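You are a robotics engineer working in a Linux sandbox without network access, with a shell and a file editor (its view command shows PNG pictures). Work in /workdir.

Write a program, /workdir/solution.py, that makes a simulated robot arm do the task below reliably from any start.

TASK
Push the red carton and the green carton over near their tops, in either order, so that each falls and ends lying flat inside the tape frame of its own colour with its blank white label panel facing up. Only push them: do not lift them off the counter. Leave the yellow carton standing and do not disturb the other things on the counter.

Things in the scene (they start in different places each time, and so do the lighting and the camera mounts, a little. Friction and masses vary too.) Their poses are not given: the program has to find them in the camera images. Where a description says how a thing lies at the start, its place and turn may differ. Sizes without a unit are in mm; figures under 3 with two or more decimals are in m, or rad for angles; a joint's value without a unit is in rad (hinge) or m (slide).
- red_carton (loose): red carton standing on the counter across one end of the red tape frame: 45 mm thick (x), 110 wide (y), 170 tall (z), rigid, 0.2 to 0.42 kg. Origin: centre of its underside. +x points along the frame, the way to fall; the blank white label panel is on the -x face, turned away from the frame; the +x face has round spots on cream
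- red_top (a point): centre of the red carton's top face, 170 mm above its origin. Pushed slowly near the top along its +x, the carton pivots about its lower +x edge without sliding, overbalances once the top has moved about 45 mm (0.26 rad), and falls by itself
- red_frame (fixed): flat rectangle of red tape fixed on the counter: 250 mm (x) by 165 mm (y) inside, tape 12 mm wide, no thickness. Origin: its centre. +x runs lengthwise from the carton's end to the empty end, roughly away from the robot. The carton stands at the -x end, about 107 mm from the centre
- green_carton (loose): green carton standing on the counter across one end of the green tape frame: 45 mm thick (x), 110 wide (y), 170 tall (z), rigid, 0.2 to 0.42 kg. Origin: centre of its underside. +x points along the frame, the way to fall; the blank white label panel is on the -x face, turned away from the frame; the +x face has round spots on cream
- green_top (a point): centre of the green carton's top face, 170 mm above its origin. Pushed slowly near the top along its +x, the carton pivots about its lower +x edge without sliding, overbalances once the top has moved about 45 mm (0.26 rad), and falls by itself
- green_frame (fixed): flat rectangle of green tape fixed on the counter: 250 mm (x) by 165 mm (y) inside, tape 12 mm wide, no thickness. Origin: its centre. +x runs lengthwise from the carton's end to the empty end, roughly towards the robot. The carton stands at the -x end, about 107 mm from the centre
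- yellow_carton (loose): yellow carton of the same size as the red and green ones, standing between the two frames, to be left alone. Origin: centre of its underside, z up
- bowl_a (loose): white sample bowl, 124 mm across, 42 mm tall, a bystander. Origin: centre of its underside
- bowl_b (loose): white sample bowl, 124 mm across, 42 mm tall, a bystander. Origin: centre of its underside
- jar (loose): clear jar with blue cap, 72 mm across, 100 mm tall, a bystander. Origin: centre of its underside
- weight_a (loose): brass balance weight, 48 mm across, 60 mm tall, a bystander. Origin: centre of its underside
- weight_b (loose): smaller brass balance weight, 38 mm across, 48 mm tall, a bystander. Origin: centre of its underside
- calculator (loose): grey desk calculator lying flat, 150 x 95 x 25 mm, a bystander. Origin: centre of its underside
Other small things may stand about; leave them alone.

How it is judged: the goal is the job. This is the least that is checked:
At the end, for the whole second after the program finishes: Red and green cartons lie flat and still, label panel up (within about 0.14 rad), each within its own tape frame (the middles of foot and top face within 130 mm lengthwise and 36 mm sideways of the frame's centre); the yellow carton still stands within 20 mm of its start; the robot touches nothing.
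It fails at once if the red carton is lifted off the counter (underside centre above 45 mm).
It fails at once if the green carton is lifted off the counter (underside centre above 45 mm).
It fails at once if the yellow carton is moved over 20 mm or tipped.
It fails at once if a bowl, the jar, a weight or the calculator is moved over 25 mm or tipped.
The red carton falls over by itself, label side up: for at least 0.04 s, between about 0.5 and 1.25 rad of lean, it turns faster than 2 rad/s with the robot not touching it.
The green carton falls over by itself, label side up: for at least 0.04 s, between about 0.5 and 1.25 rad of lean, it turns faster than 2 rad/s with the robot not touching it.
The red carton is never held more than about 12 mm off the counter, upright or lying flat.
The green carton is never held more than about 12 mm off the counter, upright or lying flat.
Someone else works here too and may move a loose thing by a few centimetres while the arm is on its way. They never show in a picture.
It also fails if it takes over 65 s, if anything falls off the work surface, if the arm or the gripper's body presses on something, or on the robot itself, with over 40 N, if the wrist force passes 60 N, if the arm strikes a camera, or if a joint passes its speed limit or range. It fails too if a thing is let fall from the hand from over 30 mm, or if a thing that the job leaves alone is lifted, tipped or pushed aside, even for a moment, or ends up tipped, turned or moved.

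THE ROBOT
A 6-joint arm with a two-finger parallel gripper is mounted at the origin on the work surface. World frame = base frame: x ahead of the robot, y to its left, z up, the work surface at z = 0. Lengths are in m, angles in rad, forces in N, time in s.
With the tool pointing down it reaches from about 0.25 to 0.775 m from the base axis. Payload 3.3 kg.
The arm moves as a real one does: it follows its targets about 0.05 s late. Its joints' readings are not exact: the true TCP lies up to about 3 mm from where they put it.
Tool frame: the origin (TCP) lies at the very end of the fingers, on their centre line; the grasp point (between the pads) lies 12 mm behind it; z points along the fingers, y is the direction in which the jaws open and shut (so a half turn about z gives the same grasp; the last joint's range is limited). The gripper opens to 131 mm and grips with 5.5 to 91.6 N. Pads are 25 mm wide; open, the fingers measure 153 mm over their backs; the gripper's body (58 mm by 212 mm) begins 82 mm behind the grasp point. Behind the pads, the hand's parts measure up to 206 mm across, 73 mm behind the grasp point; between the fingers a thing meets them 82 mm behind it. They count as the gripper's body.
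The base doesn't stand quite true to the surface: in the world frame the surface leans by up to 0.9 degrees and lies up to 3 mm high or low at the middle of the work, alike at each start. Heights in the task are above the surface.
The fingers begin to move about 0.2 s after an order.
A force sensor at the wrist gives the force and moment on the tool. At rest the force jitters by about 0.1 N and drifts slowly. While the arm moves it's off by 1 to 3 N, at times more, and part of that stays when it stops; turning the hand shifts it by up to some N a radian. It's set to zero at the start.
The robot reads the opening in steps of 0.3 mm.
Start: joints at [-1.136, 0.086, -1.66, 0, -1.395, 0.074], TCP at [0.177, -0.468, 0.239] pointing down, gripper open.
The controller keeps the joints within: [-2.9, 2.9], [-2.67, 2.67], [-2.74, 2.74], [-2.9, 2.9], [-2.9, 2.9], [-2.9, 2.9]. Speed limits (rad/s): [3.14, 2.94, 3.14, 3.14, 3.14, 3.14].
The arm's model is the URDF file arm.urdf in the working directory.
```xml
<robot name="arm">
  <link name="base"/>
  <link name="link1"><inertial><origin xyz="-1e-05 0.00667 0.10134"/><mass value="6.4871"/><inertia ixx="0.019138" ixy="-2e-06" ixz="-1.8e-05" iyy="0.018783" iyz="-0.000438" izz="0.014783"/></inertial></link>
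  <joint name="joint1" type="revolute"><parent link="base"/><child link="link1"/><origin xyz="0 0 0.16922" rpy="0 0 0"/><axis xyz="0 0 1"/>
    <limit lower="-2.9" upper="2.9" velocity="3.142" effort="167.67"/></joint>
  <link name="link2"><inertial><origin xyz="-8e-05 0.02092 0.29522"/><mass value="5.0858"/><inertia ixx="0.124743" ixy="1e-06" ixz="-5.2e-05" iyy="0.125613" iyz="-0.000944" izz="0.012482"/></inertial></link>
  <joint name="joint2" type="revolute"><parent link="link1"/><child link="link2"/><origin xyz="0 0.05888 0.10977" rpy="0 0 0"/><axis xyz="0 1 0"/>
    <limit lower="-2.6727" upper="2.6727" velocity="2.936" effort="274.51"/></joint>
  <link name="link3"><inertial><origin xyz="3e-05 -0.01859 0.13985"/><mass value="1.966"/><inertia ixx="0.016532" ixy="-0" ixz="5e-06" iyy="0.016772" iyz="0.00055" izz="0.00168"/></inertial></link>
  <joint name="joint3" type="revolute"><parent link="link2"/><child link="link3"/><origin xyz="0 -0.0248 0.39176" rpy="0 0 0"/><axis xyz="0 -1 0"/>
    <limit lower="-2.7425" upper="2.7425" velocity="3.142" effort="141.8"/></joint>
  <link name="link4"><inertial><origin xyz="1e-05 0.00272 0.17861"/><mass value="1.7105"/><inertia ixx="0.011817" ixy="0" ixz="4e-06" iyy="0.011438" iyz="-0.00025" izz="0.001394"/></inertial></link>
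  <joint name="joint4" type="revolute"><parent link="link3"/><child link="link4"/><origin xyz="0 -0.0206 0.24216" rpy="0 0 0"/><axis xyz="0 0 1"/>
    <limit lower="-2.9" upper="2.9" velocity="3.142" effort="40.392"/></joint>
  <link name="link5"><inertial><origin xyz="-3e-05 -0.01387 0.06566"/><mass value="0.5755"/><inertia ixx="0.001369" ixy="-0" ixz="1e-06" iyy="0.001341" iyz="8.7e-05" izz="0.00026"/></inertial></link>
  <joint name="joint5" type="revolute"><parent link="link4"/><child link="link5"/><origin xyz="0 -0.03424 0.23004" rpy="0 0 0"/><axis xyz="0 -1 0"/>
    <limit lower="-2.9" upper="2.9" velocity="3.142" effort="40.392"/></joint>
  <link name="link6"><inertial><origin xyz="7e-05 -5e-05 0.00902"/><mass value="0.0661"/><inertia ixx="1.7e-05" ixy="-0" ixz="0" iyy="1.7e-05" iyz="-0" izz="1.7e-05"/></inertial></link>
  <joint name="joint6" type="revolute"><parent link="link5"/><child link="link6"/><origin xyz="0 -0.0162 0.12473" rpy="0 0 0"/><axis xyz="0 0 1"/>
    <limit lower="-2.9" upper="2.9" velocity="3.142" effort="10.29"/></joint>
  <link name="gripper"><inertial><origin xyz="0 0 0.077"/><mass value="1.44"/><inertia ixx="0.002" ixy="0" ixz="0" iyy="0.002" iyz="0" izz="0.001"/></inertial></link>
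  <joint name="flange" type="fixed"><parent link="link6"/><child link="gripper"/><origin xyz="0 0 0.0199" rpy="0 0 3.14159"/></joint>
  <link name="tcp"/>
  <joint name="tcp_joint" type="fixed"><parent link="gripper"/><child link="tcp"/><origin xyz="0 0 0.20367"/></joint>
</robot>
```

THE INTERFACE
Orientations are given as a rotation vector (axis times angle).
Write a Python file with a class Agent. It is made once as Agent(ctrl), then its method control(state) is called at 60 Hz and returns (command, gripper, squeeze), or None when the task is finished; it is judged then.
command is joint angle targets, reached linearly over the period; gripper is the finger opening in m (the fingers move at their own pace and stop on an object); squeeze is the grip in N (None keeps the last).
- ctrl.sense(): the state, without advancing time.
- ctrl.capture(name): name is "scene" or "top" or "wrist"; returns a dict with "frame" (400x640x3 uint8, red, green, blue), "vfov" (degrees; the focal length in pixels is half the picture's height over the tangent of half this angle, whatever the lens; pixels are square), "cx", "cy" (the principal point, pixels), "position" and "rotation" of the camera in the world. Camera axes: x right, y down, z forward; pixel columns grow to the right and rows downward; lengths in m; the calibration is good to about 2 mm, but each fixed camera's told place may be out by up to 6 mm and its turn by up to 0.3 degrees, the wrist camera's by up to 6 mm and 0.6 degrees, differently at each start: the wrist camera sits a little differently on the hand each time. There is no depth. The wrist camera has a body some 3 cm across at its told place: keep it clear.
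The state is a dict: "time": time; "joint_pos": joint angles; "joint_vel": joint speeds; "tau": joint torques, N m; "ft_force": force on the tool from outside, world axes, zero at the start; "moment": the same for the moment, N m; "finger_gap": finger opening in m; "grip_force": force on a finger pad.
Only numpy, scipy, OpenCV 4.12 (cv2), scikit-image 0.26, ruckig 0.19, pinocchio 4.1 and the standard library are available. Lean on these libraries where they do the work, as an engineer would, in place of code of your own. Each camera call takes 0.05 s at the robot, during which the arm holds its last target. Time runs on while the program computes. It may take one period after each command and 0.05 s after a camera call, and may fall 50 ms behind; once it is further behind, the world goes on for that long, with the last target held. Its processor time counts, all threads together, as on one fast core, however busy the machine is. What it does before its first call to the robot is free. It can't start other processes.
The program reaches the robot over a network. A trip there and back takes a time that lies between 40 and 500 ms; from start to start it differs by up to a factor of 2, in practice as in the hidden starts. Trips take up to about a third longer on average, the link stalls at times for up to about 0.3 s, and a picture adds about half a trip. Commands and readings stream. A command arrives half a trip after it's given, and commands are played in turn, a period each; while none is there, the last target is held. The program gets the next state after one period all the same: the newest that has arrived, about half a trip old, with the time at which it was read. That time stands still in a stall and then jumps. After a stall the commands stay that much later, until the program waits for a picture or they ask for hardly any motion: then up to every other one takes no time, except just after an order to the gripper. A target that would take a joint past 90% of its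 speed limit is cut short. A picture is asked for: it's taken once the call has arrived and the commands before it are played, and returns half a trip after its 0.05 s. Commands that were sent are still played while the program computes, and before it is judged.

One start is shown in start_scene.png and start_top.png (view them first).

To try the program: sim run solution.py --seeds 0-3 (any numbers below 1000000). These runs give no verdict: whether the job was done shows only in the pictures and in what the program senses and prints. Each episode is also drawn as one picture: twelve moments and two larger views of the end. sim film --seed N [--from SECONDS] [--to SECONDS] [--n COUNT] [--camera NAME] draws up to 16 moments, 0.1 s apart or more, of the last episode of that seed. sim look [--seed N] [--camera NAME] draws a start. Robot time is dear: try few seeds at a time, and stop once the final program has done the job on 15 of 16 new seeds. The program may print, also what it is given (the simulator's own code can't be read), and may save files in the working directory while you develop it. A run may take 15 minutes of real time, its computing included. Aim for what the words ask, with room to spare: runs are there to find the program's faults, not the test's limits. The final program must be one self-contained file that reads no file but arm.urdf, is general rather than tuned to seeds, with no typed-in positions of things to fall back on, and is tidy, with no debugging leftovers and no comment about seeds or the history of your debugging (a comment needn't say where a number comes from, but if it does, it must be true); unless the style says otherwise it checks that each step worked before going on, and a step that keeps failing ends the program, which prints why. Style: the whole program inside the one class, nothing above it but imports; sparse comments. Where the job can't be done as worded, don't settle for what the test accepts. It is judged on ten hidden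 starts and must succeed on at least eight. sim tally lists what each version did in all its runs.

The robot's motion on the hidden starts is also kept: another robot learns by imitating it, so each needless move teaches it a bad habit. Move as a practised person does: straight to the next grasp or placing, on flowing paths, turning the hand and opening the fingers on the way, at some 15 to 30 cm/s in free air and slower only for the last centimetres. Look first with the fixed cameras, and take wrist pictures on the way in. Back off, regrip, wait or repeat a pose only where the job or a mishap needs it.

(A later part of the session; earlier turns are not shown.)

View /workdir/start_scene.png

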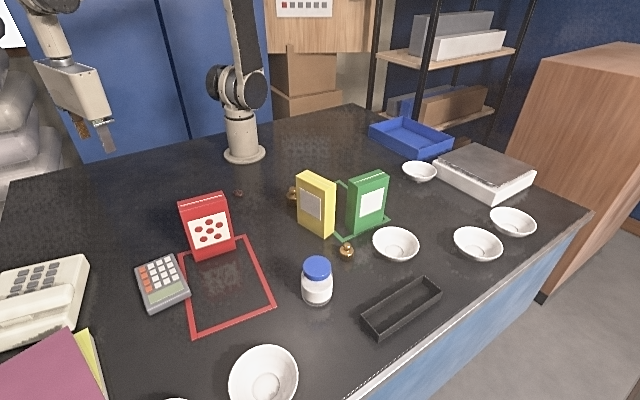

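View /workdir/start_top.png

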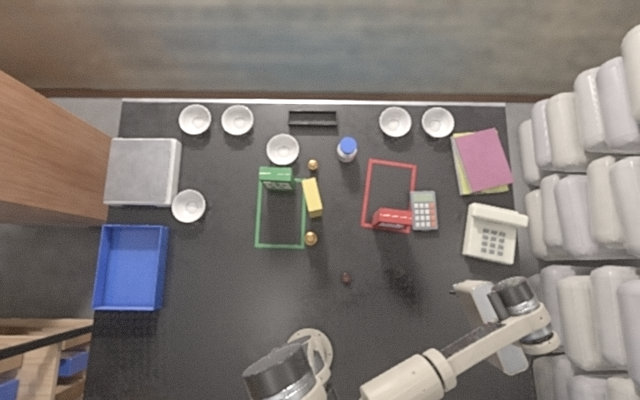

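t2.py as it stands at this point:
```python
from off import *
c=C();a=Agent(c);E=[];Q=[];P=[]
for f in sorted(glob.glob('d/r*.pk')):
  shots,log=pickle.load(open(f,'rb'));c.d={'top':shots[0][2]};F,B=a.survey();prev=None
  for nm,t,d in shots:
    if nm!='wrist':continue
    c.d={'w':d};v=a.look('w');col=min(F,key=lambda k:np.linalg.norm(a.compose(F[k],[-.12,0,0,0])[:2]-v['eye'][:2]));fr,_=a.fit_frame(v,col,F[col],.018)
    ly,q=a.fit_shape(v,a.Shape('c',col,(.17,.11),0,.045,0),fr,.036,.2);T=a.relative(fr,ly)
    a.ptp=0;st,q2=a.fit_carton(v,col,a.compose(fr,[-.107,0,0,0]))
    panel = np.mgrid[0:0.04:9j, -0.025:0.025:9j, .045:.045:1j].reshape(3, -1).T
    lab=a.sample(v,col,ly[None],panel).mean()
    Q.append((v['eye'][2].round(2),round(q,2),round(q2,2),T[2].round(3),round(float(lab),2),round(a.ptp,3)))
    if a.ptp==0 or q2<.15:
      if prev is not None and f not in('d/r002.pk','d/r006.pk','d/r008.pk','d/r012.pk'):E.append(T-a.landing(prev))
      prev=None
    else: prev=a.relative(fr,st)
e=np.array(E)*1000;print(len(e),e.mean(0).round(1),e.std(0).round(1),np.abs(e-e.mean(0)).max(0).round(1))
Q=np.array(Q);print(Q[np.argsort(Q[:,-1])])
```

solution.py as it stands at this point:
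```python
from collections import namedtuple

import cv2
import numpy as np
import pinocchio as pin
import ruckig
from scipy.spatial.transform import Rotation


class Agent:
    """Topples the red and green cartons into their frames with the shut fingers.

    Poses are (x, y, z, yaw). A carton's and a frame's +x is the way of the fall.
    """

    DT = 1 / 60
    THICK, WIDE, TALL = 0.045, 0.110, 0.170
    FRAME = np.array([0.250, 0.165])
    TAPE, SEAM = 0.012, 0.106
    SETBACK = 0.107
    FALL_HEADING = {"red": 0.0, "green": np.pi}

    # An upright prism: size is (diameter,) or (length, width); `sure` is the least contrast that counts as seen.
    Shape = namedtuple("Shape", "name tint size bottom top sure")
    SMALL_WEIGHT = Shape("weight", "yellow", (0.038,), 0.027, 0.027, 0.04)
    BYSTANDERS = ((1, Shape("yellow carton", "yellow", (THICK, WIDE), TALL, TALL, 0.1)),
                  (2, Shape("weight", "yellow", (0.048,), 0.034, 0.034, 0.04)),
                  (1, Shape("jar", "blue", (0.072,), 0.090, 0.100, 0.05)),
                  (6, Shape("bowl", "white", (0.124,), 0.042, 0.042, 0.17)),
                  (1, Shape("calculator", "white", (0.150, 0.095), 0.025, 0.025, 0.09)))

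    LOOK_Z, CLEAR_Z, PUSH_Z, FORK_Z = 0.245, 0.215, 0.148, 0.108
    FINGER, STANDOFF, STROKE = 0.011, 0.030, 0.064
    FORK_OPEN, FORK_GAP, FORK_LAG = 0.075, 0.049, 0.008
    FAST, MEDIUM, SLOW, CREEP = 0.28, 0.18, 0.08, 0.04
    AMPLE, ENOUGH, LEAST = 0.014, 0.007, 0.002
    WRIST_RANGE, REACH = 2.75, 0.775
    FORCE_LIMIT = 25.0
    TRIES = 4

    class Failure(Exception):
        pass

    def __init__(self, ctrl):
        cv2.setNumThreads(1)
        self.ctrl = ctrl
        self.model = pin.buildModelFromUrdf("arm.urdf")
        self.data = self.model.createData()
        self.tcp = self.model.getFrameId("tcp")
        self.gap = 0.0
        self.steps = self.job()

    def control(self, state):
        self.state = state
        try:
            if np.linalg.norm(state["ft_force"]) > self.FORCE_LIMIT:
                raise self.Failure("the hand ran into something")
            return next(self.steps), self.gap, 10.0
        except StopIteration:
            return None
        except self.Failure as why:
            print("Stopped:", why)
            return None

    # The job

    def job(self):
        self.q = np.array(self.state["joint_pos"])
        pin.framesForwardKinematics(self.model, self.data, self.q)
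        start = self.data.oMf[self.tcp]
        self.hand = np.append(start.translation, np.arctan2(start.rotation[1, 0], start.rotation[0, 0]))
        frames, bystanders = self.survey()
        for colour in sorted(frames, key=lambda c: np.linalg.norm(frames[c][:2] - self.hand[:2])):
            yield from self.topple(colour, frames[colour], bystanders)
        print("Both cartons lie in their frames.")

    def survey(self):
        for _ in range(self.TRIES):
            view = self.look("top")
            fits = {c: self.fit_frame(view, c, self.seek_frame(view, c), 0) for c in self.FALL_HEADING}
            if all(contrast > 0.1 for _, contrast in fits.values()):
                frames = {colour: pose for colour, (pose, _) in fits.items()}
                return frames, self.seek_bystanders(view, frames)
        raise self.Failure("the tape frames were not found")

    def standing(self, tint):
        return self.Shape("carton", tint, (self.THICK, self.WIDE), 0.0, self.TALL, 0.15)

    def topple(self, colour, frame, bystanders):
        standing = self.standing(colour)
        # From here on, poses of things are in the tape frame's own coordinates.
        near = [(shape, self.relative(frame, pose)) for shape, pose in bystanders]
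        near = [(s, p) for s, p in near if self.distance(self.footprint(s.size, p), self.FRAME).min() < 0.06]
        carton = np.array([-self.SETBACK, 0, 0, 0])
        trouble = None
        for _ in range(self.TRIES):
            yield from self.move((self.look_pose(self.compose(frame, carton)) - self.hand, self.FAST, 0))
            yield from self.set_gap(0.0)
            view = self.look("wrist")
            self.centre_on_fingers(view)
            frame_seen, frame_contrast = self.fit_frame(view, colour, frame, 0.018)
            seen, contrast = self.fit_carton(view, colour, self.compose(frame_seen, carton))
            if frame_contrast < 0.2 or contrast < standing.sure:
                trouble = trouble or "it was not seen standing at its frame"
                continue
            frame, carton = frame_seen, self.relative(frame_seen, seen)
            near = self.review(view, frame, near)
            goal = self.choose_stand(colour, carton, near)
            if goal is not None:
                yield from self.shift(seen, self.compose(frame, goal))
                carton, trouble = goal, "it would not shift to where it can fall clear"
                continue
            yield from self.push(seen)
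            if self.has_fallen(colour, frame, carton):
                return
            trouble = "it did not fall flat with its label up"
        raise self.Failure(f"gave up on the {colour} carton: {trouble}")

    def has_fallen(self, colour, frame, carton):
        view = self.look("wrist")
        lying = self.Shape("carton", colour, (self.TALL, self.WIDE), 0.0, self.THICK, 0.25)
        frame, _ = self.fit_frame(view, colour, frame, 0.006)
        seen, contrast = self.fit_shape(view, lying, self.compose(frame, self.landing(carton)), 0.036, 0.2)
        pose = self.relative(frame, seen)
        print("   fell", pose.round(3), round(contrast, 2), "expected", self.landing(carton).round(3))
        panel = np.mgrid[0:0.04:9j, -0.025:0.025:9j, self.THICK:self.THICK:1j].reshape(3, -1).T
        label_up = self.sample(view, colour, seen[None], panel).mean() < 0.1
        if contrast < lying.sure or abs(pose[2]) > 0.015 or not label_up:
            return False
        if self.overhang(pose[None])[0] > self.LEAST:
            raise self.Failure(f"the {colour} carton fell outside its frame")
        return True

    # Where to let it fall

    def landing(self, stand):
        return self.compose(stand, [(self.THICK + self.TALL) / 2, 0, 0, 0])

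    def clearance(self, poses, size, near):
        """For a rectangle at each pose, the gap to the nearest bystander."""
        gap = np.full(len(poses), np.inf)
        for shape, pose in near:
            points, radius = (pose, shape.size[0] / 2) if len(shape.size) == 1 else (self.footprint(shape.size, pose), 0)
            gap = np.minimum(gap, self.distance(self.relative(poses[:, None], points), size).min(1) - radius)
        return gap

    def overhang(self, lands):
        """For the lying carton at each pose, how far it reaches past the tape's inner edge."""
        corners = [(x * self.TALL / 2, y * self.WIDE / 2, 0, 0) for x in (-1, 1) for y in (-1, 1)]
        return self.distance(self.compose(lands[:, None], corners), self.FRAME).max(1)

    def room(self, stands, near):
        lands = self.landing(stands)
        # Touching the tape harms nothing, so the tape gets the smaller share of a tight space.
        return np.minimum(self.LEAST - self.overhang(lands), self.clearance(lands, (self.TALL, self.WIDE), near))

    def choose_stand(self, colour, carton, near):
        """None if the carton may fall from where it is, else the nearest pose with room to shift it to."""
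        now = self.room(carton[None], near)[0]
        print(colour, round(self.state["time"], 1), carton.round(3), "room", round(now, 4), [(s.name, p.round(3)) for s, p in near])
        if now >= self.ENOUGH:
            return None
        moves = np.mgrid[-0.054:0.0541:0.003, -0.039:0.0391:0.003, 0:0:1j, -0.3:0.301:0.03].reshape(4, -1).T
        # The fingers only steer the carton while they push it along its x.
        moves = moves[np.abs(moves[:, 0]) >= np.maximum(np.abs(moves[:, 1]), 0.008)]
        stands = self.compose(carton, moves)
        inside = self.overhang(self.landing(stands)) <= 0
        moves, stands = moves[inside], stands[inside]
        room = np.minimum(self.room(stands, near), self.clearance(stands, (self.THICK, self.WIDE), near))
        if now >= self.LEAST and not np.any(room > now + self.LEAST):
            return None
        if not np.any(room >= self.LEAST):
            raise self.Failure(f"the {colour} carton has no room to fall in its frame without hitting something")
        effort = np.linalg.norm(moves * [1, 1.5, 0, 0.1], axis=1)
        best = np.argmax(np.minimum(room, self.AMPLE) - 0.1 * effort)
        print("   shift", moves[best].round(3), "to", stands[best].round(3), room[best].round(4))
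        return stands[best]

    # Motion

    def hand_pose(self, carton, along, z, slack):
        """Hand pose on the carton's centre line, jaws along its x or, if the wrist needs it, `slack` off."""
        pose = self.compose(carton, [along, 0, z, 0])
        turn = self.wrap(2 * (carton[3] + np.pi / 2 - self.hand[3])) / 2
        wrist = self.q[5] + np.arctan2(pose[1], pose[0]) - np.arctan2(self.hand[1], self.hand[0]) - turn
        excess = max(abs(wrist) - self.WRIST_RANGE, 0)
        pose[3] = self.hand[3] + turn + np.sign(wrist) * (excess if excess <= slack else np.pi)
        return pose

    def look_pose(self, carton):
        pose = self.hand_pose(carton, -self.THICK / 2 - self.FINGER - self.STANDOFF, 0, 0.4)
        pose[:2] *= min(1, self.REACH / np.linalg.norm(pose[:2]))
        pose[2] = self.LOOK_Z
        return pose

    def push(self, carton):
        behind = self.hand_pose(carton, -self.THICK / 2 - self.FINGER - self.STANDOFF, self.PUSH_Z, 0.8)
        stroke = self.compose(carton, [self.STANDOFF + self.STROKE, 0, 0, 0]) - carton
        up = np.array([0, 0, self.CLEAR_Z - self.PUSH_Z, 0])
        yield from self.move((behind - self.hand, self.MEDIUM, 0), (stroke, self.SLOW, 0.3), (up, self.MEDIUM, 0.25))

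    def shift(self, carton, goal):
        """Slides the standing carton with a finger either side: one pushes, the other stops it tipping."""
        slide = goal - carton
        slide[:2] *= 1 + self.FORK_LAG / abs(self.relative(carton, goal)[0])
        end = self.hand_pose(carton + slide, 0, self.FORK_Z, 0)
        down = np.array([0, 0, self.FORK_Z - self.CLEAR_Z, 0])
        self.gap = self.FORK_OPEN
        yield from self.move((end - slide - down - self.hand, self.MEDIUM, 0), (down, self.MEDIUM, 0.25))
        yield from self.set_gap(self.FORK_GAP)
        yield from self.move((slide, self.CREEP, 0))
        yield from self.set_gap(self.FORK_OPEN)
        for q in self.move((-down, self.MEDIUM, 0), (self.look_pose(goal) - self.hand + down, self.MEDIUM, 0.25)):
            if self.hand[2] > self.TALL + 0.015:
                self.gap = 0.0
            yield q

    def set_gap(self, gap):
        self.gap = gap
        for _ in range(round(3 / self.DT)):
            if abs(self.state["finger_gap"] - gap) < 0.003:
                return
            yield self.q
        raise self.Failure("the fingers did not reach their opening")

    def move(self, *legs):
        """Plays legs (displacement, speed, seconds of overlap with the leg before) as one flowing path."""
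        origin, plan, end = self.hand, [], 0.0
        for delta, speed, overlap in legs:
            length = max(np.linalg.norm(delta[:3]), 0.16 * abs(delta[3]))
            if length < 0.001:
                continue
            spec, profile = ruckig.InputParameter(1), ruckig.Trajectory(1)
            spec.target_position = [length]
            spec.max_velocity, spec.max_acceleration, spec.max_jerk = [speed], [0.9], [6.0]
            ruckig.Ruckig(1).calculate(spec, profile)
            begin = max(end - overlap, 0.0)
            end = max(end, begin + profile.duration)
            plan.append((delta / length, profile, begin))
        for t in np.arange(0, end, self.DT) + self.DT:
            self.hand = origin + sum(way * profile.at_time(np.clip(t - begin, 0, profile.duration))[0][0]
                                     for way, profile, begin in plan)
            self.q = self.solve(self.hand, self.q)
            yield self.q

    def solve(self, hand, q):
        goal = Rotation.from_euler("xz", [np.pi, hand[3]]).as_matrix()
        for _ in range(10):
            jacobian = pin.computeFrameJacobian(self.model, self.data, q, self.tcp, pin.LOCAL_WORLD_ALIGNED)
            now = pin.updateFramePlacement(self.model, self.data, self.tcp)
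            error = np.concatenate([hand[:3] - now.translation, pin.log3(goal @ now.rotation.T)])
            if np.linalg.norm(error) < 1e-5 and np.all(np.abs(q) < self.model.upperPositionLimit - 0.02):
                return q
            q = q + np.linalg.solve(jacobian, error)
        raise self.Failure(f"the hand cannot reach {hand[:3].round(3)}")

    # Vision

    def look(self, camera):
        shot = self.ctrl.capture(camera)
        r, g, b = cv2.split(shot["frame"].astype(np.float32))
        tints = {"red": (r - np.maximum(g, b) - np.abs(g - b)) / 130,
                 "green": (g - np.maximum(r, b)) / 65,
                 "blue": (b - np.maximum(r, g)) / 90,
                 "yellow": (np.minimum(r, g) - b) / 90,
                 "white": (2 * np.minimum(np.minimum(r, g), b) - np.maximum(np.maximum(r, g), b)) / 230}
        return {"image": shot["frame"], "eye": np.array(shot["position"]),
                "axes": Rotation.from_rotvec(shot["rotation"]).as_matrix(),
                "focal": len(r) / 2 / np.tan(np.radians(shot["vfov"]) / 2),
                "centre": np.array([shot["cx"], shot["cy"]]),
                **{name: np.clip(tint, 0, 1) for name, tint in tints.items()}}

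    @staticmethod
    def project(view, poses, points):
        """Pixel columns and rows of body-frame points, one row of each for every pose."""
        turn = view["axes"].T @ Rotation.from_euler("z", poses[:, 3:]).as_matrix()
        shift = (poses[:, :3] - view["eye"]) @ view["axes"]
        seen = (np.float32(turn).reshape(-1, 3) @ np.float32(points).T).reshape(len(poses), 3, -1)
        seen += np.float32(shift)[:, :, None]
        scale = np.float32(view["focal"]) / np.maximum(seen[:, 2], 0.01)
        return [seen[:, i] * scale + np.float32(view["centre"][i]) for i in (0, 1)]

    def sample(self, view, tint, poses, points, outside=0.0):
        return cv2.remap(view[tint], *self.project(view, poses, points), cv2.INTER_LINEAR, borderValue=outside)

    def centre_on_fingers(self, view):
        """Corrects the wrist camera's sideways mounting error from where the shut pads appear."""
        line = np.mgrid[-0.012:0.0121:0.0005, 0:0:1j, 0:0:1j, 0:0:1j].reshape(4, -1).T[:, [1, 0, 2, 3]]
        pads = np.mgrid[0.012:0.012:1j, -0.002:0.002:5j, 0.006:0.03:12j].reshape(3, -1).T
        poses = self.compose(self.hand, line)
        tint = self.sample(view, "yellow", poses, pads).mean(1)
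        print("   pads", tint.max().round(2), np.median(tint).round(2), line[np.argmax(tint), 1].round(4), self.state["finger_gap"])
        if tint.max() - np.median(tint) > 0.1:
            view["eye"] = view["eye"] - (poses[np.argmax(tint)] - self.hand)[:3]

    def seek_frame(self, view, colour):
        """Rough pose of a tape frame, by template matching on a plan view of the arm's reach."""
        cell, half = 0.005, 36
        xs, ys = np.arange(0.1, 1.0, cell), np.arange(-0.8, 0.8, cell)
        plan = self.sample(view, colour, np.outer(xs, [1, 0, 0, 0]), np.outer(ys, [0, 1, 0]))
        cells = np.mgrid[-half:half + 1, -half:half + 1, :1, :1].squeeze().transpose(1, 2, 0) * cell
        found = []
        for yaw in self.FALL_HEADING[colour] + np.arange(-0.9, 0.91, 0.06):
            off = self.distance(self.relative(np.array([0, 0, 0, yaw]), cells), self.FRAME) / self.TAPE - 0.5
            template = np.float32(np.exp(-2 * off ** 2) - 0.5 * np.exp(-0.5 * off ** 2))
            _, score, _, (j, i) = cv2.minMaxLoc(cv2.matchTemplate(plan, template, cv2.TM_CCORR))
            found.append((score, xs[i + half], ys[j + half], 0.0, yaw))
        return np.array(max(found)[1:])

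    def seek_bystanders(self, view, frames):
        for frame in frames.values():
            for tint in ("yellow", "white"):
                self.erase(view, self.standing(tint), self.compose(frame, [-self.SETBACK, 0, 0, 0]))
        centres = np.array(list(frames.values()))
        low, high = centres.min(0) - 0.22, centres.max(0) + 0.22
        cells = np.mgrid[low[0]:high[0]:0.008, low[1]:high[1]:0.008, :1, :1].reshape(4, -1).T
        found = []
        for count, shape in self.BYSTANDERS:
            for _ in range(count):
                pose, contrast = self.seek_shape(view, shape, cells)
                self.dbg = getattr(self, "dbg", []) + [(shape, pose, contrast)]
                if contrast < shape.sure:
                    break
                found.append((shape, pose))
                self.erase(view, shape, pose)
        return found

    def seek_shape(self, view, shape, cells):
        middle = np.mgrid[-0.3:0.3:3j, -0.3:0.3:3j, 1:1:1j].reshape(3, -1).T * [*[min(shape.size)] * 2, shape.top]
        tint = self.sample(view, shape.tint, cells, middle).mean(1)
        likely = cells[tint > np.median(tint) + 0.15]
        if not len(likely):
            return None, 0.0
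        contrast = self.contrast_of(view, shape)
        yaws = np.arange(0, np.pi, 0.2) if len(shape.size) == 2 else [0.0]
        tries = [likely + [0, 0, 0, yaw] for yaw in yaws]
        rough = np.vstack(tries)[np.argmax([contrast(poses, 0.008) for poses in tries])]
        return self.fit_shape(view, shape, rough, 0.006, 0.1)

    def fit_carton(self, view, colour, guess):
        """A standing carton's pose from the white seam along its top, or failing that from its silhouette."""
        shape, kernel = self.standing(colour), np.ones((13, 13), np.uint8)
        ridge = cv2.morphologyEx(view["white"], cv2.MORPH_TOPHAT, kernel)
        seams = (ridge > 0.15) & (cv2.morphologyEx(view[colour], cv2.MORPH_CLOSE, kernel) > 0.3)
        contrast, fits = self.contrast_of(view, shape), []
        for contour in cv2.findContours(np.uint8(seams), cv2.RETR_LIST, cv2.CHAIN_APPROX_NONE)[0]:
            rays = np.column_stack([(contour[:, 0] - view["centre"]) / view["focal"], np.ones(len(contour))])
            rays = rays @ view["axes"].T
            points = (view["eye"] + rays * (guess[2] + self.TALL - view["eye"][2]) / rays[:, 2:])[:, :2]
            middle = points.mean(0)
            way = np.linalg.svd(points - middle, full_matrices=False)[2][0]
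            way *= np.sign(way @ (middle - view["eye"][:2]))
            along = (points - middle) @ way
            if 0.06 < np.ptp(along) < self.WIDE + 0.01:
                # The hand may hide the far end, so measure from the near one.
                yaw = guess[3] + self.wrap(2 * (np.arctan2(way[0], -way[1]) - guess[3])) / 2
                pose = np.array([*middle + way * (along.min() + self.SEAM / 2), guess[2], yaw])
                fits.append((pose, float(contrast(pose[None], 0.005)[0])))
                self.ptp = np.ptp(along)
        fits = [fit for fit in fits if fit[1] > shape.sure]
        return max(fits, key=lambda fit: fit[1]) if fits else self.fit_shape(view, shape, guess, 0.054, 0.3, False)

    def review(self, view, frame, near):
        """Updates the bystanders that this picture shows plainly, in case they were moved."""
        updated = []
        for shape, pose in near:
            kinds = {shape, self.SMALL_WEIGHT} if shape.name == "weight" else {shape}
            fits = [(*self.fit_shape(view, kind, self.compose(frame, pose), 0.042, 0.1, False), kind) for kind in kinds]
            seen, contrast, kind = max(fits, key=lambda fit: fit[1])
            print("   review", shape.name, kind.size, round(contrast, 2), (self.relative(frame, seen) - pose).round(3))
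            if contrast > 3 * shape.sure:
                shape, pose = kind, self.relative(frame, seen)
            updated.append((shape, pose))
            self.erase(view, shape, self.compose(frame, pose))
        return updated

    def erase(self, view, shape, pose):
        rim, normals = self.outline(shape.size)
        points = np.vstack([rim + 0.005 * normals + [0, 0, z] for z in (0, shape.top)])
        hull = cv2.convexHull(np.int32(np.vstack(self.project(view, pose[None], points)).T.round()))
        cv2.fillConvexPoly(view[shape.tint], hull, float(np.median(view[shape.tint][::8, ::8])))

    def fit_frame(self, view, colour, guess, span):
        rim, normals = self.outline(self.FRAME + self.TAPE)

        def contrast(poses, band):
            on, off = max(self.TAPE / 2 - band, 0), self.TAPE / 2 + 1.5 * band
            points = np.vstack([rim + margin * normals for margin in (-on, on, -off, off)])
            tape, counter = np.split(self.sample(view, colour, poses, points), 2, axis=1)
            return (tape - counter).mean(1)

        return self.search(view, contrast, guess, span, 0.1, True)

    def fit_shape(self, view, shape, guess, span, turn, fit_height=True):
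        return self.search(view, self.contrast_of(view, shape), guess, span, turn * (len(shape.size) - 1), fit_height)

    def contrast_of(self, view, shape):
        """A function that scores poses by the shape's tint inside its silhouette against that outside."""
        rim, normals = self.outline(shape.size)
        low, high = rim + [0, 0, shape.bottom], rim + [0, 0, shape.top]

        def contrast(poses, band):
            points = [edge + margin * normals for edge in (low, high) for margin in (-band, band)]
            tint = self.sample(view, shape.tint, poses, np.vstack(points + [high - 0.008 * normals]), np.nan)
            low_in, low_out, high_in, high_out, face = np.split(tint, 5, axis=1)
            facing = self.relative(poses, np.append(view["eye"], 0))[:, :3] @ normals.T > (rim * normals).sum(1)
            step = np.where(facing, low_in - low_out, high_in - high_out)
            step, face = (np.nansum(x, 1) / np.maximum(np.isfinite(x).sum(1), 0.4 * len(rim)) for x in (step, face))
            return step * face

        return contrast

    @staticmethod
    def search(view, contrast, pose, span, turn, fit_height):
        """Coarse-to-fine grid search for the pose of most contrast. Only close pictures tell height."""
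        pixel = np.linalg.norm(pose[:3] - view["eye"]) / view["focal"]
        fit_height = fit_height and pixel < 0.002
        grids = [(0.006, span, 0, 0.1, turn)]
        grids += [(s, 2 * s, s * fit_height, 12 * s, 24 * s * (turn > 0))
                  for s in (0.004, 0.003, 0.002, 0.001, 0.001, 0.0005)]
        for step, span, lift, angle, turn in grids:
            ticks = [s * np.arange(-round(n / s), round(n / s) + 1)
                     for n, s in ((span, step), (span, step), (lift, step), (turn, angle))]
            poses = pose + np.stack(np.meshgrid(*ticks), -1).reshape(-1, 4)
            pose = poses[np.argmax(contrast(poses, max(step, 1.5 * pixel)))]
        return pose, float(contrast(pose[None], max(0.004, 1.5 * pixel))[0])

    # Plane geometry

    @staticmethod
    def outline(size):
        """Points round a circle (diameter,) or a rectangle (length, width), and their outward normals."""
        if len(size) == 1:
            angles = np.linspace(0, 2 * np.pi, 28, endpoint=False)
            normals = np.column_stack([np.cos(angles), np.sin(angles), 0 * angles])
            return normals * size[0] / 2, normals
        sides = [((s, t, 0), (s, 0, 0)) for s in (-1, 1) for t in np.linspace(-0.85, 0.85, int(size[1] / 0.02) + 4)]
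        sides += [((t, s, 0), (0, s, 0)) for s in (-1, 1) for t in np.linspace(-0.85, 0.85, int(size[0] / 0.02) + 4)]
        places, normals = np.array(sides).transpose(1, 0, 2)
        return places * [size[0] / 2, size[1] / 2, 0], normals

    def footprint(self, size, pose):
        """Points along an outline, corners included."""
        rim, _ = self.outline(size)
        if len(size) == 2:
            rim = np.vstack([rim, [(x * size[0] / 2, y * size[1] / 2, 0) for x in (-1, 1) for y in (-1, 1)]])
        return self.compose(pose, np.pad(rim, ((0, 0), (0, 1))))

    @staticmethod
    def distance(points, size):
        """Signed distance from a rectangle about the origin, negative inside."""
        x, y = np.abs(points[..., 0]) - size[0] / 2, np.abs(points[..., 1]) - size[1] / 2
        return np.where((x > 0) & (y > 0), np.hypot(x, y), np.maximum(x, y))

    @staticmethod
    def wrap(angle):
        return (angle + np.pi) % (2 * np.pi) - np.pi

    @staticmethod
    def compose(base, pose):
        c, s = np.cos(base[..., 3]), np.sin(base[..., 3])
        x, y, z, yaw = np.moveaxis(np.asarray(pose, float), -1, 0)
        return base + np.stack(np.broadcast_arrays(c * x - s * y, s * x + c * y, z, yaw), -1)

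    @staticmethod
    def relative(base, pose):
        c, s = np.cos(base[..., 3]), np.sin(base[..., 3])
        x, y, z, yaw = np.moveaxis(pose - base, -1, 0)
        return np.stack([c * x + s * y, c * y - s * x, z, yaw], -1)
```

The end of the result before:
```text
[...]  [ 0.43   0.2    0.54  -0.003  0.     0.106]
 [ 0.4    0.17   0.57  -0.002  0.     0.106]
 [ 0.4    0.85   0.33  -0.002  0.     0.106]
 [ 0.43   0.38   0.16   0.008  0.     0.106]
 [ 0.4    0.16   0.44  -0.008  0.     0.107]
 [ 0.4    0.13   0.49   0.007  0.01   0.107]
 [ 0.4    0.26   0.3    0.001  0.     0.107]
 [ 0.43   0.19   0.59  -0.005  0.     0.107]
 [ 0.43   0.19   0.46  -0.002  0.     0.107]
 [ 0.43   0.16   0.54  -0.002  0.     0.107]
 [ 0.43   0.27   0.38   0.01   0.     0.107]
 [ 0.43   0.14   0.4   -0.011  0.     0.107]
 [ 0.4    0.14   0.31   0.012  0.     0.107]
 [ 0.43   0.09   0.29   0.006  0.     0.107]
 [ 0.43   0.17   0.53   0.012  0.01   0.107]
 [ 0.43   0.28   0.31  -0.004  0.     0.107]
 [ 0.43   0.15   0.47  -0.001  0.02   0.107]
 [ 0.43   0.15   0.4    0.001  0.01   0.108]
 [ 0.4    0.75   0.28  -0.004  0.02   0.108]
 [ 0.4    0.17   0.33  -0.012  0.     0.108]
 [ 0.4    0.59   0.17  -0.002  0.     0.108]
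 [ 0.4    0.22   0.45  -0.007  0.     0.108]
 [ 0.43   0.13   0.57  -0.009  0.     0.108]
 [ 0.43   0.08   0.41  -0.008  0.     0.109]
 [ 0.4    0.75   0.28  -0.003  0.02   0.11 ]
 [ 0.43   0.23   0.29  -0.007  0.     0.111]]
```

```bash
cd /workdir; python3 - <<'E'
s=open('solution.py').read()
def R(a,b):
    global s
    assert a in s,a
    s=s.replace(a,b)
a=s.index('    def fit_carton(');b=s.index('    def review(')
s=s[:a]+'''    def find_standing(self, view, colour, frame):
        """A standing carton's pose from the white seam along its top, or None."""
        kernel = np.ones((13, 13), np.uint8)
        ridge = cv2.morphologyEx(view["white"], cv2.MORPH_TOPHAT, kernel)
        seams = (ridge > 0.15) & (cv2.morphologyEx(view[colour], cv2.MORPH_CLOSE, kernel) > 0.3)
        best, most = None, 0.3
        for contour in cv2.findContours(np.uint8(seams), cv2.RETR_LIST, cv2.CHAIN_APPROX_NONE)[0]:
            pixels = (contour[:, 0] - view["centre"]) / view["focal"]
            rays = np.column_stack([pixels, np.ones(len(pixels))]) @ view["axes"].T
            points = (view["eye"] + rays * (frame[2] + self.TALL - view["eye"][2]) / rays[:, 2:])[:, :2]
            middle = points.mean(0)
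            way = np.linalg.svd(points - middle, full_matrices=False)[2][0]
            way *= np.sign(way @ (middle - view["eye"][:2]))
            along = (points - middle) @ way
            if not 0.06 < np.ptp(along) < self.WIDE + 0.01:
                continue
            # The hand may hide the far end, so measure from the near one.
            yaw = frame[3] + self.wrap(2 * (np.arctan2(way[0], -way[1]) - frame[3])) / 2
            pose = np.array([*middle + way * (along.min() + self.SEAM / 2), frame[2], yaw])
            flanks = min(self.patch(view, colour, pose, (x, x + 0.012), 0.04, self.TALL) for x in (-0.018, 0.006))
            if flanks > most:
                best, most = pose, flanks
                self.ptp = np.ptp(along), flanks
        return best

    def patch(self, view, tint, pose, xs, half_width, z):
        points = np.mgrid[xs[0]:xs[1]:5j, -half_width:half_width:11j, z:z:1j].reshape(3, -1).T
        return self.sample(view, tint, pose[None], points).mean()

'''+s[b:]
R('''            seen, contrast = self.fit_carton(view, colour, self.compose(frame_seen, carton))
            if frame_contrast < 0.2 or contrast < standing.sure:''','''            seen = self.find_standing(view, colour, frame_seen)
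            if contrast < 0.2 or seen is None:''')
R("frame_seen, frame_contrast =","frame_seen, contrast =")
R("        standing = self.standing(colour)\n","")
a=s.index('        panel = np.mgrid');b=s.index('        if self.overhang(pose[None])')
s=s[:a]+'''        foot = self.patch(view, colour, seen, (-0.07, -0.04), 0.03, self.THICK)
        label = [self.patch(view, tint, seen, (0, 0.04), 0.025, self.THICK) for tint in ("white", colour)]
        print("   foot, label", foot.round(2), np.round(label, 2))
        if contrast < lying.sure or abs(pose[2]) > 0.015 or foot < 0.3 or label[0] < 0.35 or label[1] > 0.1:
            return False
'''+s[b:]
R("        if self.overhang(pose[None])","        if self.overhang(pose[None])")
open('solution.py','w').write(s)
t=open('t2.py').read()
t=t.replace("a.ptp=0;st,q2=a.fit_carton(v,col,a.compose(fr,[-.107,0,0,0]))","a.ptp=(0,0);st=a.find_standing(v,col,fr)")
t=t.replace("round(q2,2),T[2].round(3),round(float(lab),2),round(a.ptp,3)))","T[2],a.patch(v,col,ly,(-.07,-.04),.03,.045),a.patch(v,'white',ly,(0,.04),.025,.045),a.patch(v,col,ly,(0,.04),.025,.045),*a.ptp))").replace("a.ptp==0 or q2<.15","st is None").replace("print(Q[np.argsort(Q[:,-1])])","print(Q[np.argsort(Q[:,-1])].round(3))")
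open('t2.py','w').write(t)
E
python3 t2.py
```

```text
17 [ 2.3 -0.5 -2.9 -8.8] [ 3.   4.   0.8 36.3] [  7.9  15.    2.1 137.5]
[[ 0.4    0.7   -0.005  1.     0.999  0.     0.     0.   ]
 [ 0.4    0.85  -0.002  1.     0.998  0.003  0.     0.   ]
 [ 0.4    0.6   -0.003  0.893  0.891  0.     0.     0.   ]
 [ 0.4    0.63  -0.002  0.903  1.     0.002  0.     0.   ]
 [ 0.4    0.61  -0.002  0.863  0.925  0.001  0.     0.   ]
 [ 0.4    0.71  -0.002  0.927  0.886  0.     0.     0.   ]
 [ 0.4    0.69  -0.003  0.821  0.885  0.     0.     0.   ]
 [ 0.4    0.82  -0.002  0.959  0.888  0.02   0.     0.   ]
 [ 0.4    0.69  -0.005  0.897  0.931  0.002  0.     0.   ]
 [ 0.4    0.66  -0.002  0.923  1.     0.     0.     0.   ]
 [ 0.4    0.49  -0.002  0.782  0.896  0.     0.     0.   ]
 [ 0.4    0.83  -0.003  1.     0.999  0.     0.     0.   ]
 [ 0.4    0.59  -0.002  0.77   0.89   0.     0.     0.   ]
 [ 0.4    0.54  -0.005  0.787  0.867  0.     0.     0.   ]
 [ 0.4    0.51  -0.004  0.88   0.909  0.     0.     0.   ]
 [ 0.4    0.66  -0.007  0.969  0.926  0.     0.     0.   ]
 [ 0.41   0.52  -0.004  0.828  0.857  0.     0.     0.   ]
 [ 0.4    0.57  -0.004  0.83   0.853  0.     0.     0.   ]
 [ 0.4    0.43  -0.004  0.789  0.902  0.     0.     0.   ]
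 [ 0.4    0.57  -0.003  0.889  0.969  0.011  0.     0.   ]
 [ 0.4    0.64  -0.003  0.914  1.     0.     0.     0.   ]
 [ 0.4    0.59  -0.002  0.902  0.924  0.     0.     0.   ]
 [ 0.4    0.75  -0.003  0.984  0.908  0.021  0.     0.   ]
 [ 0.4    0.57  -0.002  0.786  0.864  0.     0.069  0.311]
 [ 0.4    0.58  -0.004  0.797  0.941  0.001  0.084  0.316]
 [ 0.4    0.8   -0.004  0.978  1.     0.     0.095  0.318]
 [ 0.4    0.71  -0.002  0.999  0.986  0.006  0.069  0.328]
 [ 0.4    0.71  -0.005  0.962  0.924  0.     0.091  0.332]
 [ 0.4    0.66  -0.004  0.889  0.954  0.012  0.091  0.356]
 [ 0.4    0.71  -0.004  0.919  0.918  0.     0.093  0.356]
 [ 0.4    0.79  -0.004  0.905  1.     0.     0.1    0.362]
 [ 0.4    0.88  -0.004  0.997  0.941  0.01   0.099  0.379]
 [ 0.4    0.75  -0.004  0.984  0.907  0.021  0.118  0.39 ]
 [ 0.4    0.8   -0.001  0.992  0.868  0.     0.113  0.393]
 [ 0.4    0.96  -0.002  1.     0.956  0.     0.115  0.402]
 [ 0.4    0.77  -0.002  0.976  0.89   0.03   0.061  0.41 ]
 [ 0.41   0.57  -0.003  0.794  0.945  0.001  0.092  0.41 ]
 [ 0.4    0.85  -0.002  0.932  0.895  0.     0.109  0.421]
 [ 0.4    0.81  -0.004  1.     0.971  0.014  0.063  0.448]
 [ 0.4    0.79  -0.003  0.914  0.932  0.     0.093  0.481]
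 [ 0.4    0.83  -0.001  0.994  1.     0.03   0.069  0.485]
 [ 0.43   0.31  -0.002  0.178  0.379  0.     0.113  0.505]
 [ 0.4    0.81  -0.003  1.     0.972  0.015  0.104  0.528]
 [ 0.43   0.38   0.008  0.223  0.289  0.     0.109  0.6  ]
 [ 0.4    0.13   0.002  0.122  0.113  0.     0.106  0.687]
 [ 0.43   0.09   0.006  0.688  0.325  0.     0.107  0.71 ]
 [ 0.4    0.14   0.012  0.751  0.238  0.     0.107  0.728]
 [ 0.43   0.08   0.007  0.096  0.259  0.     0.105  0.731]
 [ 0.4    0.22  -0.007  0.154  0.681  0.     0.108  0.763]
 [ 0.43   0.15   0.001  0.174  0.643  0.011  0.108  0.771]
 [ 0.43   0.28  -0.004  0.174  0.341  0.     0.107  0.78 ]
 [ 0.43   0.23  -0.007  0.22   0.344  0.     0.107  0.8  ]
 [ 0.4    0.2   -0.012  0.2    0.213  0.     0.109  0.801]
 [ 0.4    0.22  -0.006  0.515  0.602  0.     0.106  0.805]
 [ 0.43   0.07  -0.005  0.174  0.563  0.     0.106  0.805]
 [ 0.4    0.17  -0.012  0.563  0.3    0.     0.108  0.809]
 [ 0.43   0.08  -0.008  0.225  0.577  0.     0.109  0.81 ]
 [ 0.4    0.2    0.001  0.162  0.27   0.     0.105  0.81 ]
 [ 0.43   0.14  -0.011  0.117  0.806  0.     0.107  0.815]
 [ 0.43   0.24   0.008  0.447  0.294  0.     0.11   0.838]
 [ 0.4    0.15   0.011  0.495  0.708  0.     0.105  0.859]
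 [ 0.4    0.17  -0.002  0.727  0.567  0.     0.106  0.866]
 [ 0.43   0.17   0.007  0.171  0.757  0.005  0.106  0.867]
 [ 0.4    0.19   0.004  0.738  0.336  0.005  0.107  0.868]
 [ 0.4    0.28   0.     0.295  0.338  0.     0.108  0.871]
 [ 0.4    0.26   0.001  0.288  0.394  0.005  0.107  0.88 ]
 [ 0.4    0.17   0.003  0.748  0.549  0.012  0.105  0.881]
 [ 0.43   0.28  -0.012  0.284  0.305  0.003  0.107  0.881]
 [ 0.43   0.19  -0.005  0.725  0.549  0.     0.107  0.883]
 [ 0.4    0.13   0.007  0.863  0.697  0.009  0.107  0.885]
 [ 0.43   0.16  -0.002  0.806  0.698  0.     0.107  0.887]
 [ 0.43   0.28   0.01   0.443  0.285  0.     0.108  0.89 ]
 [ 0.43   0.13  -0.009  0.512  0.58   0.     0.108  0.89 ]
 [ 0.43   0.36  -0.01   0.182  0.546  0.     0.105  0.891]
 [ 0.4    0.16   0.01   0.87   0.277  0.038  0.108  0.893]
 [ 0.43   0.17   0.004  0.739  0.699  0.002  0.106  0.898]
 [ 0.43   0.24  -0.011  0.637  0.296  0.008  0.108  0.899]
 [ 0.43   0.43  -0.012  0.186  0.522  0.     0.107  0.901]
 [ 0.4    0.24  -0.01   0.582  0.324  0.     0.109  0.901]
 [ 0.43   0.21   0.004  0.455  0.534  0.005  0.107  0.903]
 [ 0.4    0.18   0.001  0.786  0.276  0.     0.108  0.904]
 [ 0.43   0.27   0.01   0.186  0.386  0.     0.107  0.91 ]
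 [ 0.43   0.17   0.012  0.809  0.53   0.008  0.107  0.914]
 [ 0.43   0.15  -0.001  0.893  0.624  0.017  0.107  0.917]
 [ 0.4    0.33   0.003  0.074  0.49   0.004  0.106  0.93 ]
 [ 0.4    0.16  -0.008  0.867  0.727  0.001  0.107  0.933]
 [ 0.43   0.36   0.012  0.278  0.555  0.015  0.105  0.94 ]
 [ 0.43   0.18   0.     0.925  0.412  0.     0.109  0.94 ]
 [ 0.4    0.41   0.005  0.324  0.552  0.014  0.106  0.942]
 [ 0.4    0.29  -0.006  0.253  0.693  0.002  0.1    0.953]
 [ 0.43   0.14  -0.005  0.907  0.583  0.01   0.106  0.959]
 [ 0.43   0.29  -0.002  0.56   0.312  0.012  0.111  0.961]
 [ 0.4    0.22  -0.008  0.231  0.319  0.     0.108  0.967]
 [ 0.43   0.2   -0.003  0.741  0.459  0.     0.106  0.971]
 [ 0.43   0.19  -0.002  0.715  0.433  0.     0.107  0.992]
 [ 0.43   0.21  -0.005  0.26   0.493  0.     0.112  0.995]
 [ 0.4    0.23   0.008  0.775  0.372  0.042  0.107  0.997]
 [ 0.4    0.47  -0.001  0.209  0.389  0.     0.105  1.   ]
 [ 0.4    0.32  -0.005  0.2    0.474  0.     0.102  1.   ]]
```

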